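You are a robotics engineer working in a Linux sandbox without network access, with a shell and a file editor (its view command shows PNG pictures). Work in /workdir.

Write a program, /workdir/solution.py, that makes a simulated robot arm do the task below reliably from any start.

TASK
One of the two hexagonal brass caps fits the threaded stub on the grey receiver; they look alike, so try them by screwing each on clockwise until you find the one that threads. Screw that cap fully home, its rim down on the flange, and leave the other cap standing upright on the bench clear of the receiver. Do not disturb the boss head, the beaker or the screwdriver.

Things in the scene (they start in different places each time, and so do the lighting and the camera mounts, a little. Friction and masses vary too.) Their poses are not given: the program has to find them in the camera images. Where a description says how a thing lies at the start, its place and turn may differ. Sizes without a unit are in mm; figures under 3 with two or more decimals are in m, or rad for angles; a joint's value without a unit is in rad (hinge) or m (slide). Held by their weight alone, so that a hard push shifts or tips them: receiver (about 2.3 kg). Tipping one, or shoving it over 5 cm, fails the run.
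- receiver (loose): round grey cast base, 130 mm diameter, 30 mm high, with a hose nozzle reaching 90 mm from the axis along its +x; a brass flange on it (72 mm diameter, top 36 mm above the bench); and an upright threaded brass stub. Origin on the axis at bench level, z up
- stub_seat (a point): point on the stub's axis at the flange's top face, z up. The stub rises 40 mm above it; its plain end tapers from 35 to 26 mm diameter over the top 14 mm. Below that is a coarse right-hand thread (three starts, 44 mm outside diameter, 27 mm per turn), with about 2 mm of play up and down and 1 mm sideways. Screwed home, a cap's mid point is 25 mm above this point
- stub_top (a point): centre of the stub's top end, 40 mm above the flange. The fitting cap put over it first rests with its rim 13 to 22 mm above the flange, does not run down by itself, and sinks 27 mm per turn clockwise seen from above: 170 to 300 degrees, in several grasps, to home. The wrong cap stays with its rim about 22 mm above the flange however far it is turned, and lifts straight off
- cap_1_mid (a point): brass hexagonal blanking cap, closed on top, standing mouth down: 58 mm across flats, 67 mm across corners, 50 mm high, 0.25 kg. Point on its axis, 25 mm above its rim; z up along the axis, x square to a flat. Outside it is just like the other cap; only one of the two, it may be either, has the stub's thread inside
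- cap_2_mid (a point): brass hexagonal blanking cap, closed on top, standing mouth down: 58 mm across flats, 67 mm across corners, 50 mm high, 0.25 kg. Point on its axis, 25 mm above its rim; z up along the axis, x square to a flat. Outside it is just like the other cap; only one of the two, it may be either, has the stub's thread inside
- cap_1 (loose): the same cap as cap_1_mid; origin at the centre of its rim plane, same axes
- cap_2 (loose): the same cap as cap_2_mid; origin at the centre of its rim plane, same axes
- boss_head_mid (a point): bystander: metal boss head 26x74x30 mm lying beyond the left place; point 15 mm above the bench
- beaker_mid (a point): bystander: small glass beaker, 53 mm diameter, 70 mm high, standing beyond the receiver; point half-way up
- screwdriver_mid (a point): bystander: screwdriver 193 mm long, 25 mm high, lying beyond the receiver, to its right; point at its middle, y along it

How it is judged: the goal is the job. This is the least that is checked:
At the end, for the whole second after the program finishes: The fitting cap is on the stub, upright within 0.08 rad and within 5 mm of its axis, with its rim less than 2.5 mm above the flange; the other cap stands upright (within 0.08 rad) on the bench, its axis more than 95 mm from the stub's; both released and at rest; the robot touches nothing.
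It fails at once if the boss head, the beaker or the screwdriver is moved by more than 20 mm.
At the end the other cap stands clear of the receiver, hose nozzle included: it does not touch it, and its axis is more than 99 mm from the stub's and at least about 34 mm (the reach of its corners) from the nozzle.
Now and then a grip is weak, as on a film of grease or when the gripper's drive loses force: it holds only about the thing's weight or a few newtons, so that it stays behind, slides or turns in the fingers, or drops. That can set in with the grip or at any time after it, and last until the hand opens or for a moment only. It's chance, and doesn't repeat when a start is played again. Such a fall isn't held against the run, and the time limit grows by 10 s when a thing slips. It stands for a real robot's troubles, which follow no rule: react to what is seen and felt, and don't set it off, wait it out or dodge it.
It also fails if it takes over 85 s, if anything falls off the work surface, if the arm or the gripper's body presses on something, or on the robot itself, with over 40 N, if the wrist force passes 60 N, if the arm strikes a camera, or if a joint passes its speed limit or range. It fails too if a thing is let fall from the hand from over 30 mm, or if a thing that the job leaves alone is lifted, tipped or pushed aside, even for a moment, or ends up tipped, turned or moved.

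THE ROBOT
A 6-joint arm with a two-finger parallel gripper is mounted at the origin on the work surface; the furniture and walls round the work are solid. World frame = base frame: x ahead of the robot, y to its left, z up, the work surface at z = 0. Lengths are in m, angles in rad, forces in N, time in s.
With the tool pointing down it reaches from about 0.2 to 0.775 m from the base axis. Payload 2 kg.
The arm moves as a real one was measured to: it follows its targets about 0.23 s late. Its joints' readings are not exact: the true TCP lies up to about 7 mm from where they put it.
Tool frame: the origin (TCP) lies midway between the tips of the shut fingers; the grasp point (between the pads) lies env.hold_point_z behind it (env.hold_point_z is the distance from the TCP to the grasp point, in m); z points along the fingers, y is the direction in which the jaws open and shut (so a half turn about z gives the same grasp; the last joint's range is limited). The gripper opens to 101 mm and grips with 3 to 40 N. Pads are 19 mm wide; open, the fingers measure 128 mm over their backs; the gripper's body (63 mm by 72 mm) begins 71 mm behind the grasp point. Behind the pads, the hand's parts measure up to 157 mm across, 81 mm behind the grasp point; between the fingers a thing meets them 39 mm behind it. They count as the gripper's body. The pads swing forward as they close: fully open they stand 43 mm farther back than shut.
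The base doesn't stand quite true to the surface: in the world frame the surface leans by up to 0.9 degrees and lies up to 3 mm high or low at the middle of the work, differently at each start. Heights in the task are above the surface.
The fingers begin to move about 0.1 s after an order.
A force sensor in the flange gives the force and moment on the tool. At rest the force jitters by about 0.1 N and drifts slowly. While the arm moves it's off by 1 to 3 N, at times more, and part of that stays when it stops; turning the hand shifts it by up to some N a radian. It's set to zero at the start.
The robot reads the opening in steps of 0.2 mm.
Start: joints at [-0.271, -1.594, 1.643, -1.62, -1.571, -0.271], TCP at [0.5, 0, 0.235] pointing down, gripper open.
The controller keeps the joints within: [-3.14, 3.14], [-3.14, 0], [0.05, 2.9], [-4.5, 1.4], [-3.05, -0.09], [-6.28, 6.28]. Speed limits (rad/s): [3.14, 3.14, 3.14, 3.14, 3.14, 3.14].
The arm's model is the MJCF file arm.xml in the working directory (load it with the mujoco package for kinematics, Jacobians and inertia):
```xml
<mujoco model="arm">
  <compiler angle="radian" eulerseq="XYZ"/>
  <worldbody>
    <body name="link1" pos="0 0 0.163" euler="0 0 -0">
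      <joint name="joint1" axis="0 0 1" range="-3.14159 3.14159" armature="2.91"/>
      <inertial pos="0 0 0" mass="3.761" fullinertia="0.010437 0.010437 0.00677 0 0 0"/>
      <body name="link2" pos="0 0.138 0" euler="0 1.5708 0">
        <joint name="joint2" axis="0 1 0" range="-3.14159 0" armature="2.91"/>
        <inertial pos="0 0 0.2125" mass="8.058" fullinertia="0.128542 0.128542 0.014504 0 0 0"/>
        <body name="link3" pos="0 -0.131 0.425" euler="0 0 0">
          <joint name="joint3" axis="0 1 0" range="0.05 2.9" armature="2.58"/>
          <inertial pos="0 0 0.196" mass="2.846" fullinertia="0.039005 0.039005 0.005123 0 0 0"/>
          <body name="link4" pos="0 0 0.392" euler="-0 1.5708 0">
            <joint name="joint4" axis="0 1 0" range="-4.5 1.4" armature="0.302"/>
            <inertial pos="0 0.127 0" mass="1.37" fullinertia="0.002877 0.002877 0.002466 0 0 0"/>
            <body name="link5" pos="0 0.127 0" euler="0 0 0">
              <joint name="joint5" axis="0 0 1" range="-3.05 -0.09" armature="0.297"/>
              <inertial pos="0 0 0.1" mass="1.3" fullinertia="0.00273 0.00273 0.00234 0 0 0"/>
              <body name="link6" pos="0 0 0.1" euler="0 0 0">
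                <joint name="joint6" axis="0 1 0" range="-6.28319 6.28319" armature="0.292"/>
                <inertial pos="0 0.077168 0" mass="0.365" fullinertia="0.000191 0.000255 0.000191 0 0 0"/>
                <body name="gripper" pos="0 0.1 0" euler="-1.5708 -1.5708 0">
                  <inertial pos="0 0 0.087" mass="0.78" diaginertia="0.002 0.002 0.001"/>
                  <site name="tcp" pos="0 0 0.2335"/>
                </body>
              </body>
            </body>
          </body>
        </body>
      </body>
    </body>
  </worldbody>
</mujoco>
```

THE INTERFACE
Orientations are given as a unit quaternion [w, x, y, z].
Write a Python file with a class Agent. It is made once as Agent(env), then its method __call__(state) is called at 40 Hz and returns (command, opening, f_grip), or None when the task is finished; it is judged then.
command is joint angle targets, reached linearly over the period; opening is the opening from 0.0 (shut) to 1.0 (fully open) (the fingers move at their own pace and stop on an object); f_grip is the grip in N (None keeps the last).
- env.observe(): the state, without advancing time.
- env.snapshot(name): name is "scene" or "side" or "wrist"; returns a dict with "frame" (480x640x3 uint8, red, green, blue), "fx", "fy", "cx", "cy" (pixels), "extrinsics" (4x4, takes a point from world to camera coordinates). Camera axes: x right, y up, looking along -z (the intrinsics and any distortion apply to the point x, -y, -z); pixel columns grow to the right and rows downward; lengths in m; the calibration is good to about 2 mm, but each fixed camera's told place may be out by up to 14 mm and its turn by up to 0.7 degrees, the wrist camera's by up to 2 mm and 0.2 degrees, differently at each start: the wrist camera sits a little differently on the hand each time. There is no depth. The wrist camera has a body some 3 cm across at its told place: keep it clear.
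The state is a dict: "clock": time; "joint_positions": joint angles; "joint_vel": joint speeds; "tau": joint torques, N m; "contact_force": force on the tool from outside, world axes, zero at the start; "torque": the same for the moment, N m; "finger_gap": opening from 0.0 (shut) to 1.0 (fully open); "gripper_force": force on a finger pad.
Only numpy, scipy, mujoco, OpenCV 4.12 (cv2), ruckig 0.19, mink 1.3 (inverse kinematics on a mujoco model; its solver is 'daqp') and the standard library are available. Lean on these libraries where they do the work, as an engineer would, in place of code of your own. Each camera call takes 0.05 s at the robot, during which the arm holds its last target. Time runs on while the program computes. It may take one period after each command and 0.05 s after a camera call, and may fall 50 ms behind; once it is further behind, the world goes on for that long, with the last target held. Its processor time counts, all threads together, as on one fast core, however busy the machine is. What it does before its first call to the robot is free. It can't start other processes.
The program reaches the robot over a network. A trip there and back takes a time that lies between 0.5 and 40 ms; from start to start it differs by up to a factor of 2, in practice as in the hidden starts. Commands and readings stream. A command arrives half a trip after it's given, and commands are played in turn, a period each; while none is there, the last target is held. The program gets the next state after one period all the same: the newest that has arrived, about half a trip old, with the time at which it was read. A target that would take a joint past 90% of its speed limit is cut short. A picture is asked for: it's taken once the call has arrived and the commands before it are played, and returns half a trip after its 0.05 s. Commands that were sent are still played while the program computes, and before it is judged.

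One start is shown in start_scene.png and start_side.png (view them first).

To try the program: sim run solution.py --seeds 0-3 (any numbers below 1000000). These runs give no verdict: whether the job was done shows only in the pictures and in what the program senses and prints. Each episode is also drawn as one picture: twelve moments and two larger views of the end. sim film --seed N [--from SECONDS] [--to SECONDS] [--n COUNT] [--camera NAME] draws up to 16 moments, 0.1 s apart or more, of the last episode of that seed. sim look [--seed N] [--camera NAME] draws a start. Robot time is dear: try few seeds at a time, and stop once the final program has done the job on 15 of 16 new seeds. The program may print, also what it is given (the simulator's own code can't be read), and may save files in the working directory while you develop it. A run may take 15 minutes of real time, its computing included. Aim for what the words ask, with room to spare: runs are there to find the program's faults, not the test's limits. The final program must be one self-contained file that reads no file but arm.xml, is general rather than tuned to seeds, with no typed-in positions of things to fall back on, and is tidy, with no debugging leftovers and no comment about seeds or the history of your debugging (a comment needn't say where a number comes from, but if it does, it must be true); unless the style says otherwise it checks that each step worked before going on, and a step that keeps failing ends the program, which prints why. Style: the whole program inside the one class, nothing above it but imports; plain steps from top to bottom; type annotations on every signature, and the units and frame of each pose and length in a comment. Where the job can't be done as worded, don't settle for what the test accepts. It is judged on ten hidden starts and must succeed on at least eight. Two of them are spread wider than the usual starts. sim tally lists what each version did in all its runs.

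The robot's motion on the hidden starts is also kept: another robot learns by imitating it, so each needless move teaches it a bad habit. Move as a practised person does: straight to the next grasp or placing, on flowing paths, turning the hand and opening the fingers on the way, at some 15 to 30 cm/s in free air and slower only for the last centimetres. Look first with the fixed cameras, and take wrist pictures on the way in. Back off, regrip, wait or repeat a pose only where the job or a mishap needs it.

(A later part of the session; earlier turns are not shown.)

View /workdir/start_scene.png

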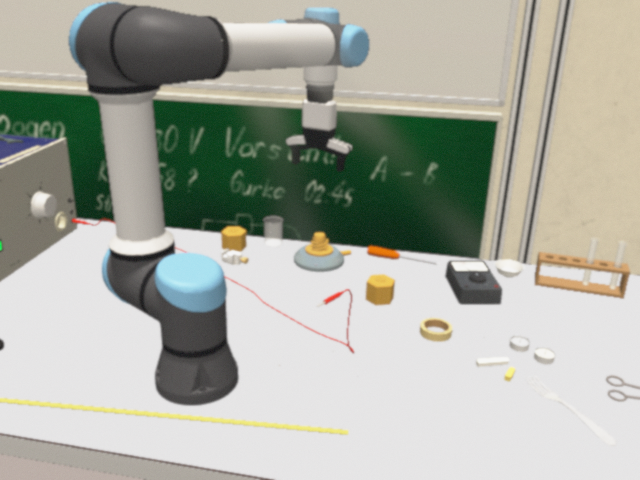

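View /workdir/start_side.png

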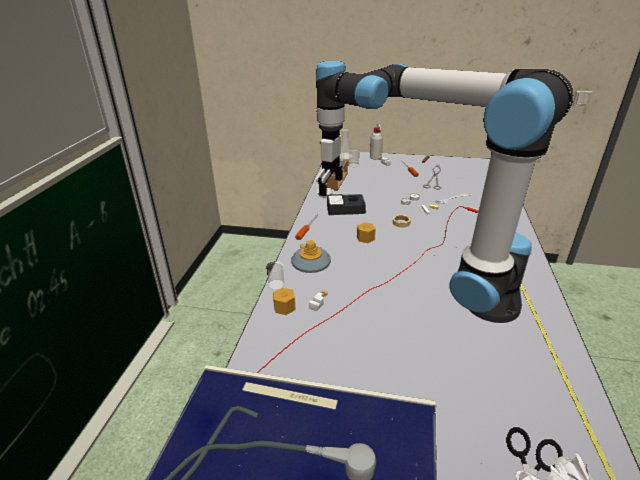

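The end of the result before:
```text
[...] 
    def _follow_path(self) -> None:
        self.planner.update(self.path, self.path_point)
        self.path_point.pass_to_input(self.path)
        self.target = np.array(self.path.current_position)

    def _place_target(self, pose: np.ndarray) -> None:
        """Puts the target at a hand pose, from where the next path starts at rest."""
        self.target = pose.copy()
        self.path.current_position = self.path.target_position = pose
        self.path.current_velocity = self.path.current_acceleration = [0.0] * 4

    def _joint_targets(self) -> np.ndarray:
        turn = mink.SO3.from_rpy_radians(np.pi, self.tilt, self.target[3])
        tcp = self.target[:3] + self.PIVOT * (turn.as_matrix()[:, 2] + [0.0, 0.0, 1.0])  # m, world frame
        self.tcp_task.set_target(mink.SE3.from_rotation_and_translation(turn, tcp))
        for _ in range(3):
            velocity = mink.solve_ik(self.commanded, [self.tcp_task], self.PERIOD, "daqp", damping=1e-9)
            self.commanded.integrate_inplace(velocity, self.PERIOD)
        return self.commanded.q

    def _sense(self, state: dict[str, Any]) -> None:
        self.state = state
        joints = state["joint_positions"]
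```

```bash
cd /workdir && wc -l solution.py && sed -n 1,520p solution.py
```

```bash
cd /workdir && sed -n 520,1100p solution.py
```

```text
1012 solution.py
from collections.abc import Callable, Generator
from dataclasses import dataclass
from itertools import product
from operator import itemgetter
from typing import Any

import cv2
import mink
import mujoco
import numpy as np
import ruckig
from scipy.ndimage import distance_transform_edt
from scipy.spatial import KDTree
from scipy.spatial.transform import Rotation


class Agent:
    """Tries the two brass caps on the stub and screws home the one that threads.

    Lengths are in m, angles in rad, forces in N, moments in N m, times in s.
    World frame: the robot's base frame, z up.
    Hand pose: (x, y, z, yaw) of the TCP in the world frame, fingers pointing down. To right a
    fallen cap the hand is tilted from that pose, about the line through the pads.
    Hand frame: origin at the TCP, z up, turned by the yaw; the jaws move along its y.
    Cap pose: (x, y, z) of the rim's centre, the yaw of a flat's normal and the lean about y;
    in the world frame unless said otherwise.
    Corners: the twelve corners of a cap lying anyhow, the mouth's six first, in the world frame.
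    Every step is a generator that yields once per control period.
    """

    Steps = Generator[None, None, Any]

    # The things; heights are above the bench, or above the rim for a cap.
    CAP_FLATS = 0.058  # m, width across flats
    CAP_CORNER = 0.0335  # m, axis to corner
    CAP_HEIGHT = 0.050  # m
    CAP_HEX_START = 0.003  # m, where the hexagon's outline begins
    CAP_WEIGHT = 2.45  # N
    FLANGE_TOP = 0.036  # m
    STUB_TOP = 0.076  # m
    NOZZLE_REACH = 0.090  # m from the stub's axis
    FIRST_REST = 0.022  # m above the flange, the highest that a rim rests on the thread
    LEAD = 0.027 / (2 * np.pi)  # m sunk per rad turned

    # The robot and how it is driven.
    PERIOD = 0.025  # s
    FULL_GAP = 0.1008  # m between the pads, fully open
    OPEN_GAP = 0.078  # m between the pads, going round a cap
    WIDE_GAP = 0.088  # m between the pads, going round a cap's corners
    GRIP = 20.0  # N
    GRASP_HEIGHT = 0.011  # m, TCP above the rim: the pads then cover the cap's upper 29 mm
    SENSOR_ARM = 0.24  # m, force sensor to the held cap
    WRIST_LIMIT = 6.15  # rad, how far the last joint is turned at most
    CARRY_MARGIN = 0.02  # m, carried rim above the tallest thing
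    ARRIVING = 0.02  # m, horizontal way left when a descent may begin
    CREEP = 0.011  # m/s, feeling for contact
    NEAR_HOME = 0.006  # m, measured rim height at which the flange may be met
    OVERVIEW = (0.46, 0.0, 0.38, 0.0)  # hand pose from which the wrist camera sees most of the reach
    PIVOT = 0.024  # m, TCP to the point between the pads that holds a fallen cap's middle
    TILTS = (0.52, -0.87)  # rad, the hand tilted towards the wrist camera's side, and away
    TILT_YAW = -np.pi / 2  # rad, hand yaw at which the tilting wrist swings across, clear of the base
    TRIES = 5
    TIME_LIMIT = 85.0  # s

    # Reading pictures.
    SEEN = 0.55  # share of its outlines by which a cap is recognised
    SEEN_AGAIN = 0.4  # the same, where it is already known to be
    NORMAL_WEIGHT = 20.0  # pixels that a rad between two edges' normals counts for
    CELL = 0.004  # m, pitch of the map of the bench

    class Mishap(Exception):
        """A step did not work; it is tried again after a new look."""

    class GiveUp(Exception):
        """The job cannot be finished."""

    @dataclass(eq=False)
    class Cap:
        pose: np.ndarray  # cap pose, world frame
        spot: np.ndarray  # hand pose at which the cap can be set down on the bench
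        hand_yaw: float = 0.0  # rad, world frame, at which to grasp it
        studied: bool = False  # the wrist camera has seen it, and the grasp is chosen
        roomy: bool = False  # it has fallen, and its spot has room for standing it up
        wrong: bool = False  # it was tried and does not thread

    def __init__(self, env: Any) -> None:
        self.env = env
        model = mujoco.MjModel.from_xml_path("arm.xml")
        self.measured = mink.Configuration(model)
        self.commanded = mink.Configuration(model)
        self.tcp_task = mink.FrameTask("tcp", "site", position_cost=1.0, orientation_cost=1.0)

        # Smooth paths for the hand pose; x and y keep in step, z and yaw run on their own.
        self.planner = ruckig.Ruckig(4, self.PERIOD)
        self.path = ruckig.InputParameter(4)
        self.path_point = ruckig.OutputParameter(4)
        self.path.max_velocity = [0.25, 0.25, 0.20, 2.0]  # m/s, rad/s
        self.path.max_acceleration = [0.9, 0.9, 0.9, 7.0]  # m/s2, rad/s2
        self.path.max_jerk = [8.0, 8.0, 8.0, 60.0]  # m/s3, rad/s3
        in_step, alone = ruckig.Synchronization.Phase, ruckig.Synchronization.No
        self.path.per_dof_synchronization = [in_step, in_step, alone, alone]

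        self.state: dict[str, Any] = {}
        self.hand = np.zeros(4)  # hand pose, measured
        self.target = np.zeros(4)  # hand pose, commanded
        self.tilt = 0.0  # rad about the hand frame's y, commanded
        self.gap = self.OPEN_GAP  # m between the pads, commanded
        self.load = np.zeros(3)  # N on the hand, world axes
        self.idle_force = 0.0  # N, vertical reading while the held cap touches nothing
        self.mount = np.eye(4)  # takes a point from the hand frame to the wrist camera's
        self.stub = np.zeros(3)  # m, world frame: the stub's axis at bench level
        self.nozzle: np.ndarray | None = None  # m, world frame: (x, y) of the nozzle's tip
        self.tallest = self.STUB_TOP  # m above the bench, what the hand has to pass over
        self.caps: list[Agent.Cap] = []
        self.held = np.zeros(5)  # cap pose in the hand frame
        self.as_gripped = np.zeros(5)  # the same, when the fingers closed
        self.gripping = False  # the fingers hold a cap across its flats
        self.aloft = False  # nothing but the fingers holds the cap up
        self.steps = self._job()

    def __call__(self, state: dict[str, Any]) -> tuple[np.ndarray, float, float] | None:
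        self._sense(state)
        try:
            if state["clock"] > self.TIME_LIMIT:
                raise self.GiveUp("the time is up")
            next(self.steps)
        except StopIteration:
            return None
        except self.GiveUp as reason:
            print(f"Giving up: {reason}")
            return None
        return self._joint_targets(), self.gap / self.FULL_GAP, self.GRIP

    # ------------------------------------------------------------------ the job

    def _job(self) -> Steps:
        self.commanded.update(self.state["joint_positions"])
        self._place_target(self.hand)
        self._survey()
        for cap in self.caps:
            if (yield from self._with_retries(self._try_on_stub, cap)):
                break
        else:
            yield from self._withdraw()
            raise self.GiveUp("neither cap threads on the stub")
        self.tallest = self.FLANGE_TOP + self.CAP_HEIGHT
        yield from self._with_retries(self._set_aside, self._other(cap))
        yield from self._withdraw()
        print("Done: the cap that threads is home, the other stands on the bench.")

    def _with_retries(self, step: Callable[[Cap], Steps], cap: Cap) -> Steps:
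        """Runs a step on a cap; after a mishap, recovers the cap and starts the step anew."""
        trouble = ""
        for _ in range(self.TRIES):
            try:
                if trouble:
                    yield from self._recover(cap)
                return (yield from step(cap))
            except self.Mishap as mishap:
                trouble = str(mishap)
                print(f"Mishap at {self.state['clock']:.1f} s: {trouble}")
        yield from self._free_hand(cap)
        yield from self._withdraw()
        raise self.GiveUp(f"a step failed {self.TRIES} times, last because {trouble}")

    def _try_on_stub(self, cap: Cap) -> Steps:
        """Returns True with the cap screwed home, or False with it back on the bench."""
        if not cap.wrong:
            yield from self._grasp(cap)
            if self._on_stub(cap):
                self._look_at_held()
            else:
                yield from self._put_on_stub()
            if (yield from self._screw()):
                yield from self._let_go(self.OPEN_GAP)
                cap.pose[:3] = self.stub + [0.0, 0.0, self.FLANGE_TOP]
                return True
            cap.wrong = True
        yield from self._set_aside(cap)
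        return False

    def _approach(self, cap: Cap) -> Steps:
        """Brings the open hand over the cap and starts down, sharpening the cap's pose on the way in."""
        for within in (0.1, 0.005):  # m
            if not cap.studied:
                yield from self._cross(self._above(cap) + [0.0, 0.0, 0.06, 0.0], within)
                self._study(cap, self._picture("wrist"))
        if not cap.studied:
            raise self.Mishap("no upright cap is where the fixed cameras showed one")
        yield from self._cross(self._above(cap), self.ARRIVING)
        expected = self._grasp_pose(cap)
        while np.hypot(*(self.hand - expected)[:2]) > 0.03:
            self._advance(expected)
            yield from self._tick(15.0)
        if not self._study(cap, self._picture("wrist")):
            raise self.Mishap("the cap is no longer where it was seen")
        if self._apart(self._grasp_pose(cap), expected) > 0.012:
            yield from self._cross(self._above(cap), 0.003)

    def _grasp(self, cap: Cap) -> Steps:
        """Grips the cap across two flats."""
        self.gap = self.OPEN_GAP
        in_line = cap.studied and np.hypot(*(self.target[:2] - cap.pose[:2])) < 0.006
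        free_to_turn = self._on_stub(cap) or abs(self.target[3] - cap.hand_yaw) < 0.2
        if not (in_line and free_to_turn):
            yield from self._approach(cap)
        yield from self._move(self._grasp_pose(cap), 0.007)
        # Pictures taken at speed are blurred; this one, with the hand nearly still, is sharp.
        pose, seen = self._fit_standing_cap(self._picture("wrist"), cap.pose[:3])
        if seen < self.SEEN:
            raise self.Mishap("the cap is not between the fingers")
        cap.pose = pose
        grasp = self._grasp_pose(cap)
        grasp[2] = np.clip(self.target[2], grasp[2] - 0.004, grasp[2] + 0.004)  # near enough is left as it is
        yield from self._move(grasp, 0.003)
        self.idle_force = self.load[2] - self.CAP_WEIGHT
        yield from self._close(grasp, self.CAP_FLATS + 0.0012)
        self.gripping = True
        self.held = self.as_gripped = np.array([0.0, 0.0, cap.pose[2] - grasp[2], np.pi / 2, 0.0])
        if self._stands_clear(cap):
            cap.spot = self._grasp_pose(cap)

    def _put_on_stub(self) -> Steps:
        """Carries the held cap over the stub and lowers it until the thread bears it."""
        yield from self._lift()
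        yaw = max(self.target[3], self._yaw_to_screw_from(self.FIRST_REST))
        rest = self.stub + [0.0, 0.0, self.FLANGE_TOP + self.FIRST_REST]  # m, world frame
        over = yield from self._carry_to(rest, yaw)
        if abs(self.held[4]) > 0.1:
            raise self.Mishap("the cap hangs askew in the fingers")
        yield from self._lower(over, rest[2] + 0.002, rest[2] - 0.016)
        slid = self._held_cap_has_slid()
        if self._rim_height(self.hand) > self.FIRST_REST + 0.008:
            raise self.Mishap("the cap caught on the stub's end")
        self.aloft = False
        if slid:
            raise self.Mishap("the cap slid in the fingers on the way to the stub")

    def _screw(self) -> Steps:
        """Turns the cap clockwise, following it down; True once home, False if it won't sink."""
        start = self._rim_height(self.hand)
        trail: list[tuple[float, float, float]] = []  # rad turned, TCP z in m, twist in N m
        rate = 0.0  # rad/s clockwise
        threading = bearing = False
        while True:
            if not threading and self._rim_height(self.hand) < start - 0.002:
                if self._held_cap_has_slid() or self._rim_height(self.hand) > start - 0.001:
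                    raise self.Mishap("the fingers slid down the cap")
                threading = True

            height = self._rim_height(self.hand)
            trail.append((-self.hand[3], self.hand[2], self.state["torque"][2]))
            landed = height < self.NEAR_HOME and self._sunk(trail, 0.2) < 0.0003
            if self._stiffening(trail) > (0.12 if landed else 0.2):
                break
            if self._sunk(trail, 0.7 if landed else 1.4) < (0.0005 if landed else 0.0015):
                if height > self.FIRST_REST - 0.006:
                    return False
                break
            if height < -self.NEAR_HOME:
                raise self.Mishap("the fingers slid down the cap")
            if self.commanded.q[5] > self.WRIST_LIMIT:
                raise self.Mishap("the wrist has no turn left")

            # Briskly while the cap runs down freely, slower for the trial and near the flange,
            # slowest once the flange bears the rim and only the thread's play is left to take up.
            press = self.load[2] - self.idle_force
            bearing = bearing or (height < self.NEAR_HOME and press > 6.5)
            running = threading and press < 8.0 and self._rim_height(self.target) > 0.004
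            wanted = 0.5 if bearing else 1.7 if running else 0.85  # rad/s
            rate += np.clip(wanted - rate, -4.0 * self.PERIOD, 4.0 * self.PERIOD)
            sink = self.LEAD * rate - 0.0003 * (press - 2.0)  # m/s
            orbit = rate * self._turned(np.array([0.0, self.held[0]]), self.target[3])  # m/s, about the cap's axis
            self._place_target(self.target + self.PERIOD * np.r_[orbit + self._give_way(), -sink, -rate])
            yield from self._tick(35.0)

        # The target runs ahead of the hand, and would turn the receiver with the cap.
        self._place_target(self.hand)
        yield
        if not self._look_at_held() or self._rim_height(self.hand) > self.NEAR_HOME:
            raise self.Mishap("the cap stuck part of the way down")
        return True

    def _set_aside(self, cap: Cap) -> Steps:
        """Stands the cap on the bench, clear of the receiver."""
        if not self.gripping:
            if self._stands_clear(cap):
                return
            yield from self._grasp(cap)
        yield from self._lift()
        yield from self._set_down(cap)
        yield from self._let_go(self.OPEN_GAP)
        cap.pose, seen = self._fit_standing_cap(self._picture("wrist"), self._rim_at(cap.spot))
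        if seen < 0.8:
            raise self.Mishap("the cap may not stand level where it was put")

    # ------------------------------------------------------------------ after a mishap

    def _recover(self, cap: Cap) -> Steps:
        """Frees the hand, finds the cap again, and sees that it is upright on the stub or the bench."""
        yield from self._free_hand(cap)
        overview = None
        for _ in range(self.TRIES + 2):
            view = self._picture("wrist")
            corners = self._fit_fallen_cap(cap, view)
            if self._seen_upright(cap, view, corners):
                cap.roomy = False
                return
            if overview is None and (corners is None or not cap.roomy):
                overview = yield from self._search(cap)
                continue
            if corners is None:
                raise self.Mishap("the way the fallen cap lies cannot be made out")
            if not cap.roomy:
                cap.spot = np.r_[self._roomy_place(overview, corners), cap.spot[2], self.TILT_YAW]
                cap.roomy = True

            yaws = self._yaws_across_corners(corners)
            yaw = yaws[np.argmin(abs(yaws - self.TILT_YAW))]
            on_spot = np.hypot(*(corners[:, :2].mean(axis=0) - cap.spot[:2])) < 0.025
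            if on_spot and abs(yaw - self.TILT_YAW) < 0.3 and self._axis(corners)[2] < 0.3:
                yield from self._turn_over(corners, yaw)
            else:
                yield from self._shift_fallen(corners, self._roomiest_yaw(view, corners, yaws, yaw), cap.spot)
            yield from self._settle()
        raise self.Mishap("the fallen cap would not stand up")

    def _search(self, cap: Cap) -> Steps:
        """Looks over the bench from high up and goes over the lost cap; returns that wrist picture."""
        yield from self._go(np.array(self.OVERVIEW))
        views = self._all_pictures()
        place = self._find_fallen(cap, views)  # m, world frame
        yield from self._go(np.r_[place, self.stub[2] + self.tallest + 0.05, 0.0])
        return views["wrist"]

    def _free_hand(self, cap: Cap) -> Steps:
        """Puts down whatever the hand still holds up, then opens the fingers and comes to rest."""
        self.gripping = False
        try:
            if self.aloft and self._over_stub() and self._rim_height(self.hand) < self.FIRST_REST + 0.008:
                flange = self.stub[2] + self.FLANGE_TOP  # m, world frame
                yield from self._lower(self.target, flange + self.FIRST_REST, flange)
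            elif self.aloft:
                yield from self._set_down(cap)
        except self.Mishap as mishap:
            print(f"While putting it down: {mishap}")
        yield from self._let_go(self.OPEN_GAP)
        yield from self._tilt_to(0.0, np.inf)
        yield from self._settle()

    def _shift_fallen(self, corners: np.ndarray, yaw: float, spot: np.ndarray) -> Steps:
        """Picks up a fallen cap with the hand at `yaw` (rad) and lays it down at the hand pose `spot`."""
        grasp = np.r_[corners.mean(axis=0) - [0.0, 0.0, self.PIVOT], yaw]  # hand pose
        self.gap = self.WIDE_GAP
        top = max(self.stub[2] + self.tallest, corners[:, 2].max())  # m, world frame
        yield from self._cross(np.r_[grasp[:2], top + 0.004, yaw], 0.005)
        yield from self._move(grasp, 0.003)
        yield from self._close(grasp, 2 * self.CAP_CORNER + 0.008)
        self.held = np.array([0.0, 0.0, corners[:, 2].min() - grasp[2], 0.0, 0.0])
        self.aloft = True
        over = np.r_[spot[:2], self._carry_height(), spot[3]]  # hand pose
        yield from self._cross(over, 0.005)
        bench = self._rim_at(spot)[2]  # m, world frame
        yield from self._lower(over, bench + 0.008, bench - 0.012)
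        yield from self._let_go(self.WIDE_GAP)

    def _turn_over(self, corners: np.ndarray, yaw: float) -> Steps:
        """Gives a fallen cap a quarter turn towards upright: gripped with the hand tilted one way,
        set down with it tilted the other way, it drops the last few degrees by itself."""
        middle = corners.mean(axis=0)  # m, world frame
        mouth_ahead = self._turned(self._axis(corners)[:2], -yaw)[0] < -0.5
        start, end = self.TILTS[::-1] if mouth_ahead else self.TILTS
        grasp = np.r_[middle - [0.0, 0.0, self.PIVOT], yaw]  # hand pose
        yield from self._move(grasp, 0.006)
        yield from self._tilt_to(start)
        yield from self._settle()
        yield from self._close(grasp, 2 * self.CAP_CORNER + 0.002)
        raised = grasp + [0.0, 0.0, 0.02, 0.0]  # hand pose
        yield from self._move(raised, 0.012, 25.0)
        yield from self._tilt_to(end)
        turn = Rotation.from_rotvec((end - start) * np.array([-np.sin(yaw), np.cos(yaw), 0.0]))
        self.held = np.array([0.0, 0.0, self.PIVOT + turn.apply(corners - middle)[:, 2].min(), 0.0, 0.0])
        bench = corners[:, 2].min()  # m, world frame
        yield from self._lower(raised, bench + 0.004, bench - 0.012)
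        yield from self._let_go(self.WIDE_GAP)
        yield from self._tilt_to(0.0)

    # ------------------------------------------------------------------ handling a cap

    def _lift(self) -> Steps:
        """Lifts the held cap straight up and checks that it comes along."""
        self.aloft = True
        top = np.r_[self.target[:2], self._carry_height(), self.target[3]]  # hand pose
        while self.target[2] < top[2] - 0.02:
            self._advance(top)
            yield from self._tick(25.0)
            if not self._grip_is_firm():
                raise self.Mishap("the grip gave way as the cap was lifted")
            if self.load[2] < -12.0:
                self._place_target(self.hand)
                raise self.Mishap("the cap does not come free")
        if self._held_cap_has_slid():
            raise self.Mishap("the cap slid in the fingers as it was lifted")

    def _carry_to(self, rim: np.ndarray, yaw: float) -> Steps:
        """Brings the held cap over `rim` (m, world frame) with the hand at `yaw` (rad), looking at it
        once on the way; returns the hand pose there."""
        yield from self._cross(self._carry_pose(rim, yaw), self.ARRIVING)
        self._look_at_held()
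        yield from self._cross(self._carry_pose(rim, yaw), self.ARRIVING)
        return self._carry_pose(rim, yaw)

    def _lower(self, over: np.ndarray, feel_from: float, feel_to: float) -> Steps:
        """Lowers the held cap from the hand pose `over` until something bears it, slowly between
        two heights of its rim (m, world frame)."""
        goal = np.r_[over[:2], feel_from - self.held[2], over[3]]  # hand pose
        readings = [self.load[2]]
        creeping = False
        while True:
            readings.append(self.load[2])
            self.idle_force = np.median(readings[-16:])
            if self.load[2] - self.idle_force > (3.0 if creeping else 6.0):
                break
            if creeping and self.hand[2] + self.held[2] < feel_to:
                self.aloft = False
                raise self.Mishap("nothing firm was felt under the cap")
            arrived = abs(self.target - goal)[:3].max() < 0.0005 and self.hand[2] < goal[2] + 0.004
            creeping = creeping or arrived
            if creeping:
                self._place_target(self.target + self.PERIOD * np.r_[self._give_way(), -self.CREEP, 0.0])
            else:
                self._advance(goal)
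            yield from self._tick(25.0)
        self._place_target(np.r_[self.target[:2], self.hand[2], self.target[3]])
        yield

    def _set_down(self, cap: Cap) -> Steps:
        """Brings the held cap to its spot on the bench and lowers it until the bench bears it."""
        rim = self._rim_at(cap.spot)
        over = yield from self._carry_to(rim, cap.spot[3])
        touch = rim[2] + self.CAP_CORNER * abs(self.held[4])  # m, world frame: rim z at first touch
        yield from self._lower(over, touch + 0.001, rim[2] - 0.008)
        if self.hand[2] + self.held[2] > touch + 0.008:
            raise self.Mishap("the cap met something above the bench")
        self.aloft = False

    def _close(self, grasp: np.ndarray, widest: float) -> Steps:
        """Closes the fingers at a hand pose until they hold a cap firmly, at most `widest` (m) apart."""
        self.gap = 0.0
        for _ in range(round(0.8 / self.PERIOD)):
            self._advance(grasp)
            yield
            if self._gap_error() < -0.0015:
                break
            if self._grip_is_firm() and self.CAP_FLATS + self._gap_error() < widest:
                return
        raise self.Mishap("the fingers got no firm hold on the cap")

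    def _let_go(self, gap: float) -> Steps:
        """Opens the fingers to `gap` (m), until they are clear of the cap."""
        self.gripping = self.aloft = False
        self.gap = gap
        for _ in range(round(1.5 / self.PERIOD)):
            self._brake()
            yield
            if self.state["finger_gap"] * self.FULL_GAP > gap - 0.008:
                return
        raise self.GiveUp("the fingers do not open")

    def _withdraw(self) -> Steps:
        yield from self._move(self.target + [0.0, 0.0, 0.07, 0.0], 0.005, np.inf)

    def _look_at_held(self) -> bool:
        """Measures the cap's pose in the hand frame; False if it isn't seen there."""
        view = {**self._picture("wrist"), "extrinsics": self.mount}
        spread = np.array([0.004, 0.002, 0.008, 0.02, 0.02])  # m, rad
        pose, seen = self._fit(view, self._cap_shape, self.held, spread)
        if seen > self.SEEN_AGAIN:
            self.held = pose
        return seen > self.SEEN_AGAIN

    def _held_cap_has_slid(self) -> bool:
        """Looks at the held cap and tells whether it has left the place where it was gripped."""
        seen = self._look_at_held()
        shift = np.hypot(self.held[0], self.held[2] - self.as_gripped[2])  # m
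        return not seen or shift > 0.005 or abs(self.held[4]) > 0.1

    def _gap_error(self) -> float:
        """How much wider (m) the opening is than the cap across flats."""
        return self.state["finger_gap"] * self.FULL_GAP - self.CAP_FLATS

    def _grip_is_firm(self) -> bool:
        return self.state["gripper_force"] > 0.6 * self.GRIP

    def _give_way(self) -> np.ndarray:
        """Sideways speed (m/s, world axes) that lets the stub centre the cap."""
        return np.zeros(2) if self.tilt else np.clip(0.0008 * self.load[:2], -0.008, 0.008)

    def _rim_height(self, hand: np.ndarray) -> float:
        """Height (m) of the held cap's rim above the flange, at a hand pose."""
        return hand[2] + self.held[2] - self.stub[2] - self.FLANGE_TOP

    def _carry_height(self) -> float:
        """TCP z (m, world frame) at which the held cap passes over everything."""
        return self.stub[2] + self.tallest + self.CARRY_MARGIN - self.held[2]

    def _carry_pose(self, rim: np.ndarray, yaw: float) -> np.ndarray:
        """Hand pose, at `yaw` (rad), that carries the held cap over `rim` (m, world frame)."""
        return np.r_[rim[:2] - self._turned(self.held[:2], yaw), self._carry_height(), yaw]

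    def _rim_at(self, grasp: np.ndarray) -> np.ndarray:
        """Centre of the rim (m, world frame) of a cap gripped at a hand pose."""
        return grasp[:3] - [0.0, 0.0, self.GRASP_HEIGHT]

    def _grasp_pose(self, cap: Cap) -> np.ndarray:
        """Hand pose at which the cap is gripped."""
        return np.r_[cap.pose[:2], cap.pose[2] + self.GRASP_HEIGHT, cap.hand_yaw]

    def _above(self, cap: Cap) -> np.ndarray:
        """Hand pose over the cap; the open fingers end about 20 mm above the TCP."""
```

```text
        """Hand pose over the cap; the open fingers end about 20 mm above the TCP."""
        top = max(self.stub[2] + self.tallest, cap.pose[2] + self.CAP_HEIGHT)  # m, world frame
        return np.r_[cap.pose[:2], top + 0.004, cap.hand_yaw]

    def _yaw_to_screw_from(self, height: float) -> float:
        """Least hand yaw (rad) from which one grasp gets a rim home from `height` (m above the flange)."""
        bearing = np.arctan2(self.stub[1], self.stub[0]) - np.arcsin(0.134 / np.hypot(*self.stub[:2]))
        return bearing - self.WRIST_LIMIT + height / self.LEAD + 1.0

    def _on_stub(self, cap: Cap) -> bool:
        return np.hypot(*(cap.pose[:2] - self.stub[:2])) < 0.02

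    def _over_stub(self) -> bool:
        return np.hypot(*(self.hand[:2] - self.stub[:2])) < 0.01

    def _stands_clear(self, cap: Cap) -> bool:
        """Whether the cap is well clear of the receiver and its nozzle."""
        distance = np.hypot(*(cap.pose[:2] - self.stub[:2]))  # m
        if self.nozzle is None:
            return distance > self.NOZZLE_REACH + 0.04
        return distance > 0.108 and np.hypot(*(cap.pose[:2] - self.nozzle)) > 0.05

    def _other(self, cap: Cap) -> Cap:
        return self.caps[1 - self.caps.index(cap)]

    @staticmethod
    def _sunk(trail: list[tuple[float, float, float]], turn: float) -> float:
        """Depth (m) that the hand sank over the last `turn` rad of screwing; infinite until turned so far."""
        turned, z, _ = trail[-1]
        return next((z_then - z for then, z_then, _ in reversed(trail) if turned - then >= turn), np.inf)

    @staticmethod
    def _stiffening(trail: list[tuple[float, float, float]]) -> float:
        """Rise in twist (N m) over the last 0.3 rad of screwing; the reading drifts over longer turns."""
        turned, _, twist = trail[-1]
        return twist - min(twist_then for then, _, twist_then in trail if turned - then < 0.3)

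    # ------------------------------------------------------------------ moving

    def _cross(self, goal: np.ndarray, within: float) -> Steps:
        """Heads for a hand pose, rising first if low, until the target is `within` (m) of it sideways."""
        while np.hypot(*(self.target - goal)[:2]) > within or abs(self.target[3] - goal[3]) > 10 * within:
            low = self.target[2] < min(goal[2], self.stub[2] + self.tallest + 0.05) - 0.02
            self._advance(np.r_[self.target[:2], goal[2], self.target[3]] if low else goal)
            yield from self._tick(25.0 if low else 15.0)

    def _move(self, goal: np.ndarray, within: float, force_limit: float = 15.0) -> Steps:
        """Goes to a hand pose, until the hand itself is `within` (m) of it."""
        self.path.target_position = goal
        while self._apart(self.hand, goal) > within or abs(self.target[2] - goal[2]) > within / 4:
            self._advance(goal)
            yield from self._tick(force_limit)

    def _go(self, goal: np.ndarray) -> Steps:
        """Goes over the things on the bench to a hand pose, and slows enough for a sharp picture."""
        yield from self._cross(goal, self.ARRIVING)
        yield from self._move(goal, 0.003)

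    def _tilt_to(self, tilt: float, force_limit: float = 25.0) -> Steps:
        """Tilts the hand smoothly about the line through its pads, to `tilt` (rad)."""
        start = self.tilt
        periods = round(np.sqrt(abs(tilt - start)) * 1.4 / self.PERIOD)
        for left in (1.0 + np.cos(np.linspace(0.0, np.pi, periods + 1)[1:])) / 2:
            self.tilt = tilt + left * (start - tilt)
            self._advance(np.array(self.path.target_position))
            yield from self._tick(force_limit)

    def _settle(self) -> Steps:
        """Lets the arm, and a cap that has fallen, come to rest."""
        for _ in range(round(0.4 / self.PERIOD)):
            self._brake()
            yield

    def _tick(self, force_limit: float) -> Steps:
        """Waits one period, then checks the grip and that the load is under `force_limit` (N)."""
        yield
        if np.linalg.norm(self.load) > force_limit:
            self._place_target(self.hand + np.r_[0.002 * self.load / np.linalg.norm(self.load), 0.0])
            yield from self._settle()
            raise self.Mishap("the hand met something hard")
        if (self.gripping or self.aloft) and self._gap_error() < -0.0015:
            self.aloft = False
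            raise self.Mishap("the cap left the fingers")
        if self.gripping and self._gap_error() > 0.0015:
            raise self.Mishap("the cap turned in the fingers")

    def _advance(self, goal: np.ndarray) -> None:
        """Moves the target one period along a smooth path to a hand pose."""
        self.path.control_interface = ruckig.ControlInterface.Position
        self.path.target_position = goal
        self._follow_path()

    def _brake(self) -> None:
        """Moves the target one period along a smooth path to a standstill."""
        self.path.control_interface = ruckig.ControlInterface.Velocity
        self._follow_path()
        self.path.target_position = self.target

    def _follow_path(self) -> None:
        self.planner.update(self.path, self.path_point)
        self.path_point.pass_to_input(self.path)
        self.target = np.array(self.path.current_position)

    def _place_target(self, pose: np.ndarray) -> None:
        """Puts the target at a hand pose, from where the next path starts at rest."""
        self.target = pose.copy()
        self.path.current_position = self.path.target_position = pose
        self.path.current_velocity = self.path.current_acceleration = [0.0] * 4

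    def _joint_targets(self) -> np.ndarray:
        turn = mink.SO3.from_rpy_radians(np.pi, self.tilt, self.target[3])
        tcp = self.target[:3] + self.PIVOT * (turn.as_matrix()[:, 2] + [0.0, 0.0, 1.0])  # m, world frame
        self.tcp_task.set_target(mink.SE3.from_rotation_and_translation(turn, tcp))
        for _ in range(3):
            velocity = mink.solve_ik(self.commanded, [self.tcp_task], self.PERIOD, "daqp", damping=1e-9)
            self.commanded.integrate_inplace(velocity, self.PERIOD)
        return self.commanded.q

    def _sense(self, state: dict[str, Any]) -> None:
        self.state = state
        joints = state["joint_positions"]
        self.measured.update(joints)
        tool = self.measured.get_transform_frame_to_world("tcp", "site").as_matrix()
        position = tool[:3, 3] - self.PIVOT * (tool[:3, 2] + [0.0, 0.0, 1.0])  # m, world frame
        yaw = np.unwrap([joints[0] - joints[5], np.arctan2(tool[0, 1], -tool[1, 1])])[1]
        self.hand = np.r_[position, yaw]
        # Turning the hand shifts the sideways force readings but hardly the moments.
        moment = state["torque"] / self.SENSOR_ARM
        self.load = np.array([-moment[1], moment[0], state["contact_force"][2]])

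    # ------------------------------------------------------------------ finding the things

    def _survey(self) -> None:
        """Finds the receiver and both caps, and puts the cap nearer the stub first."""
        views = self._all_pictures()
        wrist = views["wrist"]
        hand_to_world = np.eye(4)
        hand_to_world[:3, :3] = Rotation.from_euler("z", self.hand[3]).as_matrix()
        hand_to_world[:3, 3] = self.hand[:3]
        self.mount = wrist["extrinsics"] @ hand_to_world

        stub = self._find_stub(wrist)
        if stub is None:
            raise self.GiveUp("the receiver is not to be seen")
        self.stub = stub
        self.nozzle = self._find_nozzle(wrist)

        caps: list[Agent.Cap] = []
        for pose in self._cap_sightings(views):
            apart = all(np.hypot(*(pose - cap.pose)[:2]) > 0.13 for cap in caps)
            if len(caps) < 2 and apart and np.hypot(*(pose[:2] - self.stub[:2])) > 0.075:
                caps.append(self.Cap(pose, np.r_[pose[:2], pose[2] + self.GRASP_HEIGHT, 0.0]))
        if len(caps) < 2:
            raise self.GiveUp(f"found {len(caps)} of the two caps")
        for cap in caps:
            self._study(cap, wrist)
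            if not self._stands_clear(cap):
                cap.spot[:2] = self._roomy_place(wrist, self._cap_shape(cap.pose)[0])
        self.caps = [caps[i] for i in np.argsort([np.hypot(*(cap.pose[:2] - stub[:2])) for cap in caps])]

    def _find_stub(self, view: dict[str, Any]) -> np.ndarray | None:
        """Where (m, world frame) the stub's axis meets the bench, if a wrist picture shows the bare flange."""
        fits = [self._fit(view, self._flange_shape, np.r_[body[:2], 0.0], np.full(3, 0.01))
                for body in self._brass_bodies(view, self.FLANGE_TOP)]
        foot, seen = max(fits, key=itemgetter(1), default=(None, 0.0))
        return foot if seen > 0.7 else None

    def _find_nozzle(self, view: dict[str, Any]) -> np.ndarray | None:
        """The nozzle's tip (x, y in m, world frame), if a wrist picture shows it beyond doubt."""
        rays = self._ring(1.0, 0.0, 120, 0.0)
        inner, outer = (self._pixels(view, view["brass"], self.stub + radius * rays + [0.0, 0.0, 0.018])
                        for radius in (0.072, 0.082))
        along = rays[(inner > 0) & (outer > 0), :2]
        if len(along) == 0 or np.linalg.norm(along.mean(axis=0)) < 0.98:
            return None
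        return self.stub[:2] + self.NOZZLE_REACH * along.mean(axis=0)

    def _cap_sightings(self, views: dict[str, dict[str, Any]]) -> list[np.ndarray]:
        """Poses of what look like caps standing on the bench: those that the wrist camera
        recognises first, then the fixed cameras' rough ones, the bulkiest first."""
        middle = self.stub[2] + self.CAP_HEIGHT / 2  # m, world frame
        fits = [self._fit_standing_cap(views["wrist"], np.r_[body[:2], self.stub[2]])
                for body in self._brass_bodies(views["wrist"], middle)]
        bodies = self._brass_bodies(views["scene"], middle) + self._brass_bodies(views["side"], middle)
        sure = [pose for pose, seen in sorted(fits, key=itemgetter(1), reverse=True) if seen > self.SEEN]
        rough = [np.r_[body[:2], self.stub[2], 0.0, 0.0] for body in sorted(bodies, key=itemgetter(2), reverse=True)]
        return sure + rough

    def _study(self, cap: Cap, view: dict[str, Any]) -> bool:
        """Updates a cap's pose and grasp from a wrist picture; False if it isn't seen there."""
        starts = [cap.pose[:3]]
        if not cap.studied:
            starts += [np.r_[body[:2], cap.pose[2]]
                       for body in self._brass_bodies(view, cap.pose[2] + self.CAP_HEIGHT / 2)
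                       if np.hypot(*(body[:2] - cap.pose[:2])) < 0.1]
        pose, seen = max((self._fit_standing_cap(view, start) for start in starts), key=itemgetter(1))
        if seen < (self.SEEN_AGAIN if cap.studied else self.SEEN):
            return False
        cap.pose = pose
        self._choose_grasp(cap, view)
        return True

    def _seen_upright(self, cap: Cap, view: dict[str, Any], corners: np.ndarray | None) -> bool:
        """Whether a wrist picture shows the cap upright on the stub's thread, or its corners are those
        of a cap level on the bench; if so, updates its pose and grasp."""
        rims = [self.stub + [0.0, 0.0, self.FLANGE_TOP + z] for z in (0.0, 0.011, self.FIRST_REST)]
        pose, seen = max((self._fit_standing_cap(view, rim) for rim in rims), key=itemgetter(1))
        if seen < self.SEEN or pose[2] > rims[-1][2] + 0.008 or np.hypot(*(pose[:2] - self.stub[:2])) > 0.02:
            if corners is None or self._axis(corners)[2] < np.cos(0.06):
                return False
            pose, seen = self._fit_standing_cap(view, corners[:6].mean(axis=0) - [0.0, 0.0, self.CAP_HEX_START])
            if seen < self.SEEN or pose[2] > self.stub[2] + 0.015:
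                return False
        cap.pose, cap.studied = pose, False
        self._choose_grasp(cap, view)
        return True

    def _find_fallen(self, cap: Cap, views: dict[str, dict[str, Any]]) -> np.ndarray:
        """Roughly where (x, y in m, world frame) a lost cap is; notes if the receiver has been shifted."""
        stub = self._find_stub(views["wrist"])
        if stub is not None and np.hypot(*(stub - self.stub)[:2]) > 0.005:
            self.stub[:2] = stub[:2]
        for camera, doubt in (("wrist", 0.045), ("side", 0.09), ("scene", 0.09)):  # m
            for body in self._brass_bodies(views[camera], self.stub[2] + self.CAP_HEIGHT / 2):
                if all(np.hypot(*(body[:2] - known[:2])) > doubt for known in (self.stub, self._other(cap).pose)):
                    return body[:2]
            if stub is None:
                return self.stub[:2]
        raise self.GiveUp("the fallen cap is nowhere within reach")

    def _choose_grasp(self, cap: Cap, view: dict[str, Any]) -> None:
        """Picks the flats to grip: on the stub for the turn that is left, on the bench for room."""
        yaws = (cap.pose[3] + np.pi / 2) % (np.pi / 3) + np.pi / 3 * np.arange(-7, 3)  # rad, hand
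        if self._on_stub(cap):
            height = min(cap.pose[2] - self.stub[2] - self.FLANGE_TOP, self.FIRST_REST)  # m
            yaws = yaws[yaws > self._yaw_to_screw_from(0.0 if cap.wrong else height)]
            cap.hand_yaw = yaws[np.argmin(abs(yaws - self.target[3]))]
        else:
            chosen = cap.hand_yaw if cap.studied else None
            cap.hand_yaw = self._roomiest_yaw(view, self._cap_shape(cap.pose)[0], yaws[abs(yaws) < 1.7], chosen)
        cap.studied = True

    def _yaws_across_corners(self, corners: np.ndarray) -> np.ndarray:
        """Hand yaws (rad) at which the pads meet two opposite corners of a cap that lie about level."""
        spans = corners[:6] - np.roll(corners[:6], 3, axis=0)  # m
        level = spans[abs(spans[:, 2]) < abs(spans[:, 2]).min() + 0.008]
        yaws = np.arctan2(-level[:, 0], level[:, 1])
        return np.where(yaws > np.pi / 2 + 0.1, yaws - 2 * np.pi, yaws)

    def _roomiest_yaw(self, view: dict[str, Any], corners: np.ndarray, yaws: np.ndarray,
                      chosen: float | None = None) -> float:
        """Of several hand yaws (rad), one that leaves the open fingers room round a cap and needs
        little turning. A yaw already `chosen` is given up only if it turns out to be tight."""
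        cells, taken, _ = self._bench_map(view, corners, 0.1)
        offsets = cells[taken] - corners[:, :2].mean(axis=0)  # m
        room = np.zeros(len(yaws))  # m
        for i, yaw in enumerate(yaws):
            local = abs(self._turned(offsets, -yaw))
            beyond_finger = np.maximum(local[local[:, 1] > 0.02] - [0.012, 0.056], 0.0)
            room[i] = np.linalg.norm(beyond_finger, axis=1).min(initial=1.0)
        if chosen is None:
            return yaws[np.argmax(np.minimum(room, 0.02) - 0.008 * abs(yaws - self.target[3]))]
        return yaws[np.argmax(np.minimum(room, 0.004) - 0.002 * abs(yaws - chosen))]

    def _roomy_place(self, view: dict[str, Any], corners: np.ndarray) -> np.ndarray:
        """The bare place (x, y in m, world frame) nearest a cap that has room for the hand to tilt."""
< truncated lines 267-271 >
...rit = 10 * np.minimum(room, 0.1) + 30 * np.minimum(footing, 0.055) - way
        ahead = (abs(cells - [0.44, 0.0]) < [0.13, 0.2]).all(axis=2)  # where the wrist can swing freely
        merit[~ahead | (np.linalg.norm(cells - self.stub[:2], axis=2) < self.NOZZLE_REACH + 0.06)] = -np.inf
        return cells.reshape(-1, 2)[np.argmax(merit)]

    # ------------------------------------------------------------------ reading pictures

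    def _picture(self, camera: str) -> dict[str, Any]:
        """A snapshot with its mask of brass-coloured pixels added."""
        view = dict(self.env.snapshot(camera))
        hsv = cv2.cvtColor(cv2.GaussianBlur(view["frame"], (3, 3), 0), cv2.COLOR_RGB2HSV)
        brass = cv2.inRange(hsv, (15, 95, 25), (27, 230, 255))
        view["brass"] = cv2.morphologyEx(brass, cv2.MORPH_OPEN, np.ones((3, 3), np.uint8))
        return view

    def _all_pictures(self) -> dict[str, dict[str, Any]]:
        return {camera: self._picture(camera) for camera in ("scene", "side", "wrist")}

    def _brass_bodies(self, view: dict[str, Any], z: float) -> list[np.ndarray]:
        """Solid brass patches of about a cap's size within the arm's reach, taken to lie at
        height `z` (m, world frame): for each (x, y, radius) in m, world frame."""
        depth = cv2.distanceTransform(np.pad(view["brass"], 1), cv2.DIST_L2, 5)[1:-1, 1:-1].copy()
        camera = np.linalg.inv(view["extrinsics"])
        bodies = []
        for _ in range(8):
            _, radius, _, (column, row) = cv2.minMaxLoc(depth)  # pixels
            cv2.circle(depth, (column, row), round(1.6 * radius) + 1, 0, -1)
            ray = camera[:3, :3] @ [(column - view["cx"]) / view["fx"], (view["cy"] - row) / view["fy"], -1.0]
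            distance = (z - camera[2, 3]) / ray[2]
            place = (camera[:3, 3] + distance * ray)[:2]
            size = radius * distance / view["fx"]
            if 0.02 < size < 0.05 and 0.2 < np.hypot(*place) < 0.78:
                bodies.append(np.r_[place, size])
        return bodies

    def _edges(self, view: dict[str, Any]) -> list[KDTree]:
        """Edges of all the brass, and of its bright upward faces, in a picture."""
        if "edges" not in view:
            red = view["frame"][..., 0]
            bright = np.percentile(np.r_[red[::4, ::4][view["brass"][::4, ::4] > 0], 255], 75)
            tops = view["brass"] & cv2.inRange(cv2.blur(red, (3, 3)), 0.85 * bright, 255)
            view["edges"] = [KDTree(self._outline(view["frame"], mask)) for mask in (view["brass"], tops)]
        return view["edges"]

    def _outline(self, frame: np.ndarray, mask: np.ndarray) -> np.ndarray:
        """Rows of a sub-pixel point on a mask's edge and its weighted outward normal, in pixels."""
        contours, _ = cv2.findContours(mask, cv2.RETR_EXTERNAL, cv2.CHAIN_APPROX_NONE)
        rings = [contour[:, 0].astype(np.float32) for contour in contours if len(contour) > 100]
        rings = rings or [np.zeros((3, 2), np.float32)]
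        points = np.vstack([ring[::2] for ring in rings])
        along = np.vstack([(np.roll(ring, -4, 0) - np.roll(ring, 4, 0))[::2] for ring in rings])
        outward = along[:, ::-1] * np.float32([-1, 1]) / (np.hypot(*along.T)[:, None] + 1e-6)

        # The edge lies where the colour is half-way from that inside to that outside. Where the two
        # differ in hue, only that counts, so that a sliver of shaded brass is still taken as brass.
        steps = np.arange(-3.0, 3.1, 0.5, dtype=np.float32)  # pixels
        probes = points[:, None] + steps[:, None] * outward[:, None]
        colours = cv2.remap(frame, probes[..., 0], probes[..., 1], cv2.INTER_LINEAR)
        colours = 128.0 * (colours / 128.0) ** 1.5  # nearer to linear light
        inner, outer = colours[:, :1], colours[:, -1:]
        hue = outer - inner * (outer * inner).sum(2, keepdims=True) / ((inner**2).sum(2, keepdims=True) + 1.0)
        contrast = np.where(np.linalg.norm(hue, axis=2, keepdims=True) > 25.0, hue, outer - inner)
        levels = ((colours - outer) * contrast).sum(axis=2)
        inside = np.clip(levels / np.minimum(levels[:, :1], -1.0), 0.0, 1.0)
        points = points + outward * (steps[0] + 0.5 * (inside.sum(axis=1) - 0.5))[:, None]
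        framed = ((points > 3) & (points < np.array(mask.shape[::-1]) - 4)).all(axis=1)
        return np.vstack([np.c_[points, self.NORMAL_WEIGHT * outward][framed], np.full(4, -1e3)])

    def _fit_standing_cap(self, view: dict[str, Any], rim: np.ndarray) -> tuple[np.ndarray, float]:
        """Fits a cap standing near `rim` (m, world frame) at any yaw; returns as `_fit` does."""
        spread = np.array([0.01, 0.01, 0.006, 0.2, 0.0])  # m, rad
        fits = [self._fit(view, self._cap_shape, np.r_[rim, yaw, 0.0], spread) for yaw in (0.0, np.pi / 6)]
        return max(fits, key=itemgetter(1))

    def _fit_fallen_cap(self, cap: Cap, view: dict[str, Any]) -> np.ndarray | None:
        """Corners of the cap lying anyhow below the hand in a wrist picture, if it is made out."""
        attitudes = [(0, 0, 0), (0, 0, 30), *product(range(0, 180, 30), [90], [0]),
                     *product(range(0, 360, 45), [40], [0, 30])]  # degrees: heading, lean, spin
        turns = Rotation.from_euler("ZYZ", attitudes, degrees=True).as_rotvec()
        middles = [np.r_[body[:2], z] for z in self.stub[2] + np.array([0.027, 0.06])
                   for body in self._brass_bodies(view, z)
                   if np.hypot(*(body[:2] - self.hand[:2])) < 0.09
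                   and np.hypot(*(body[:2] - self._other(cap).pose[:2])) > 0.04]  # m, world frame
        spread = np.repeat([0.01, 0.3], 3)  # m, rad
        fits = [self._fit(view, self._fallen_shape, np.r_[middle, turn], spread)
                for middle, turn in product(middles, turns)]
        pose, seen = max(fits, key=itemgetter(1), default=(None, 0.0))
        return self._mouth_first(view, self._fallen_shape(pose)[0]) if seen > self.SEEN else None

    def _mouth_first(self, view: dict[str, Any], corners: np.ndarray) -> np.ndarray:
        """Orders a cap's corners by the look of the end that faces the camera. The top is all bright
        if it faces up and all shaded if not, while the mouth shows both."""
        camera = np.linalg.inv(view["extrinsics"])[:3, 3]  # m, world frame
        if self._axis(corners) @ (camera - corners.mean(axis=0)) < 0.0:
            corners = np.roll(corners, 6, axis=0)
        centre = corners[6:].mean(axis=0)
        spokes = np.vstack([corners[6:], (corners[6:] + np.roll(corners[6:], 1, axis=0)) / 2]) - centre
        points = centre + np.vstack([share * spokes for share in np.linspace(0.1, 0.75, 8)])
        red = view["frame"][..., 0]
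        bright = self._pixels(view, red, points) > 0.83 * np.percentile(red[view["brass"] > 0], 90)
        plain = np.mean(bright != (self._axis(corners)[2] > 0.7)) < 0.13
        return corners if plain else np.roll(corners, 6, axis=0)

    def _fit(self, view: dict[str, Any], shape: Callable[[np.ndarray], list[np.ndarray]],
             guess: np.ndarray, spread: np.ndarray) -> tuple[np.ndarray, float]:
        """Fits a shape's outlines to a picture's edges. `spread` is how far each entry of the guessed
        pose may be off (m or rad). Returns the pose and the share of the outlines that is seen."""
        axes = np.diag(spread)[spread > 0]
        change = np.zeros(len(axes))  # in spreads
        for reach in (25.0, 16.0, 10.0, 7.0, 5.0, 5.0):  # pixels
            pose = guess + change @ axes
            corners = self._project(view, np.vstack(shape(pose)))
            if abs(corners).max() > 2000.0:  # far outside the picture
                return guess, 0.0
            blend, normals, misfit = self._match(view, shape(pose), reach)
            slopes = np.array([((blend @ (self._project(view, np.vstack(shape(pose + 0.01 * axis))) - corners))
                                * normals).sum(axis=1) / 0.01 for axis in axes]).T
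            step = np.zeros(len(axes))
            for _ in range(4):  # Cauchy weights, so that stray edges count for little
                weighted = slopes.T / (1.0 + ((misfit - slopes @ step) / (0.12 * reach)) ** 2)
                step = np.linalg.solve(weighted @ slopes + np.eye(len(axes)), weighted @ misfit - change)
            change += step
        return guess + change @ axes, float(np.mean(abs(misfit - slopes @ step) < 1.0))

    def _match(self, view: dict[str, Any], parts: list[np.ndarray], reach: float) -> tuple[np.ndarray, ...]:
        """Samples the outlines of convex parts and seeks a like edge within `reach` (pixels) of each.
        Returns the samples as blends of the parts' corners, their normals, and how far out (pixels)
        the edge lies, which is very far where there is none."""
        corners = self._project(view, np.vstack(parts))
        picks = np.split(np.eye(len(corners)), np.cumsum([len(part) for part in parts])[:-1])
        matches = []
        for pick, edges in zip(picks, self._edges(view)):
            starts = pick[cv2.convexHull((pick @ corners).astype(np.float32), returnPoints=False)[:, 0]]
            sides = np.roll(starts, -1, axis=0) - starts
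            lengths = np.hypot(*(sides @ corners).T)
            marks = np.r_[0.0, np.cumsum(lengths)]
            share, side = np.modf(np.interp(np.linspace(0.005, 0.995, 100) * marks[-1], marks, range(len(marks))))
            side = side.astype(int)
            blend = starts[side] + share[:, None] * sides[side]
            normals = ((sides @ corners)[:, ::-1] * [1.0, -1.0] / lengths[:, None])[side]
            distance, nearest = edges.query(np.c_[blend @ corners, self.NORMAL_WEIGHT * normals])
            misfit = ((edges.data[nearest, :2] - blend @ corners) * normals).sum(axis=1)
            matches.append((blend, normals, np.where(distance < reach, misfit, 1e6)))
        return tuple(np.concatenate(column) for column in zip(*matches))

    def _bench_map(self, view: dict[str, Any], corners: np.ndarray, reach: float) -> tuple[np.ndarray, ...]:
        """A square grid out to `reach` (m) round a cap, from a wrist picture: the cells' (x, y) in m,
        world frame; whether something else stands there; whether bare bench is seen there."""
        frame = cv2.GaussianBlur(view["frame"], (5, 5), 0)
        bench = np.median(frame[:300:10, ::10].reshape(-1, 3), axis=0)
        plain = cv2.inRange(frame, bench - 0.15 * bench.max(), bench + 0.15 * bench.max())
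        grey = cv2.cvtColor(frame, cv2.COLOR_RGB2GRAY)
        smooth = cv2.inRange(cv2.morphologyEx(grey, cv2.MORPH_GRADIENT, np.ones((3, 3), np.uint8)), 0, 2)
        # Small patches that look like bench are the bench seen through glass.
        bare = cv2.morphologyEx(smooth & plain, cv2.MORPH_OPEN, np.ones((5, 5), np.uint8))
        _, labels, stats, _ = cv2.connectedComponentsWithStats(bare, connectivity=4)
        things = ((stats[:, cv2.CC_STAT_AREA] < 5000)[labels] | (bare == 0)).astype(np.uint8)
        own = cv2.convexHull(self._project(view, corners).round().astype(np.int32))
        cv2.fillConvexPoly(things, own, 0)
        cv2.polylines(things, [own], True, 0, 9)
        bulky = cv2.morphologyEx(things, cv2.MORPH_OPEN, np.ones((13, 13), np.uint8))  # without cables
        # The hand fills the picture from the TCP's row down.
        hand_row = round(self._project({**view, "extrinsics": self.mount}, np.zeros(3))[1]) - 6
        empty = 1 - things
        bulky[hand_row:] = empty[hand_row:] = 0

        line = np.arange(-reach, reach, self.CELL)
        cells = corners[:, :2].mean(axis=0) + np.stack(np.meshgrid(line, line, indexing="ij"), axis=-1)
        foot, waist = (np.dstack([cells, np.full(cells.shape[:2], self.stub[2] + z)]) for z in (0.003, 0.02))
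        taken = (self._pixels(view, bulky, foot) & self._pixels(view, bulky, waist)) > 0
        return cells, taken, self._pixels(view, empty, foot) > 0

    # ------------------------------------------------------------------ geometry

    def _cap_shape(self, pose: np.ndarray) -> list[np.ndarray]:
        """Corners (m, in the pose's frame) of the whole cap, and of its top face, at a cap pose."""
        corners = np.vstack([self._ring(self.CAP_CORNER, z, 6, pose[3] + np.pi / 6)
                             for z in (self.CAP_HEX_START, self.CAP_HEIGHT)])
        lean, _ = cv2.Rodrigues(np.array([0.0, pose[4], 0.0]))
        corners = corners @ lean.T + pose[:3]
        return [corners, corners[6:]]

    def _fallen_shape(self, pose: np.ndarray) -> list[np.ndarray]:
        """Corners of a cap given by its middle (m) and rotation vector (rad) in the world frame."""
        half = (self.CAP_HEIGHT - self.CAP_HEX_START) / 2  # m
        corners = np.vstack([self._ring(self.CAP_CORNER, z, 6, np.pi / 6) for z in (-half, half)])
        return [corners @ cv2.Rodrigues(pose[3:])[0].T + pose[:3]]

    def _flange_shape(self, foot: np.ndarray) -> list[np.ndarray]:
        """Points (m, world frame) round the flange of a receiver whose axis meets the bench at `foot`."""
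        return [foot + np.vstack([self._ring(0.036, z, 32, 0.0) for z in (0.030, self.FLANGE_TOP)])]

    @staticmethod
    def _apart(one: np.ndarray, other: np.ndarray) -> float:
        """How far (m) a fingertip is moved, roughly, between two hand poses."""
        return np.linalg.norm((one - other) * [1.0, 1.0, 1.0, 0.05])

    @staticmethod
    def _axis(corners: np.ndarray) -> np.ndarray:
        """Unit vector (world frame) from a cap's mouth to its top."""
        return (corners[6] - corners[0]) / np.linalg.norm(corners[6] - corners[0])

    @staticmethod
    def _ring(radius: float, z: float, count: int, start: float) -> np.ndarray:
        """Points (m) evenly round the z axis, the first at the angle `start` (rad)."""
        angles = start + np.arange(count) * (2 * np.pi / count)
        return np.array([radius * np.cos(angles), radius * np.sin(angles), np.full(count, z)]).T

    @staticmethod
    def _turned(offsets: np.ndarray, angle: float) -> np.ndarray:
        """(x, y) offsets (m) turned about z by `angle` (rad)."""
        return offsets @ np.array([[np.cos(angle), np.sin(angle)], [-np.sin(angle), np.cos(angle)]])

    @staticmethod
    def _project(view: dict[str, Any], points: np.ndarray) -> np.ndarray:
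        """Pixel (column, row) of points (m, in the frame of the view's extrinsics)."""
        local = points @ view["extrinsics"][:3, :3].T + view["extrinsics"][:3, 3]
        return local[..., :2] / local[..., 2:] * [-view["fx"], view["fy"]] + [view["cx"], view["cy"]]

    def _pixels(self, view: dict[str, Any], image: np.ndarray, points: np.ndarray) -> np.ndarray:
        """An image's values where points (m, world frame) appear; zero outside the picture."""
        where = self._project(view, points).astype(np.float32)
        return cv2.remap(image, where.reshape(len(where), -1, 2), None, cv2.INTER_NEAREST).reshape(where.shape[:-1])
```

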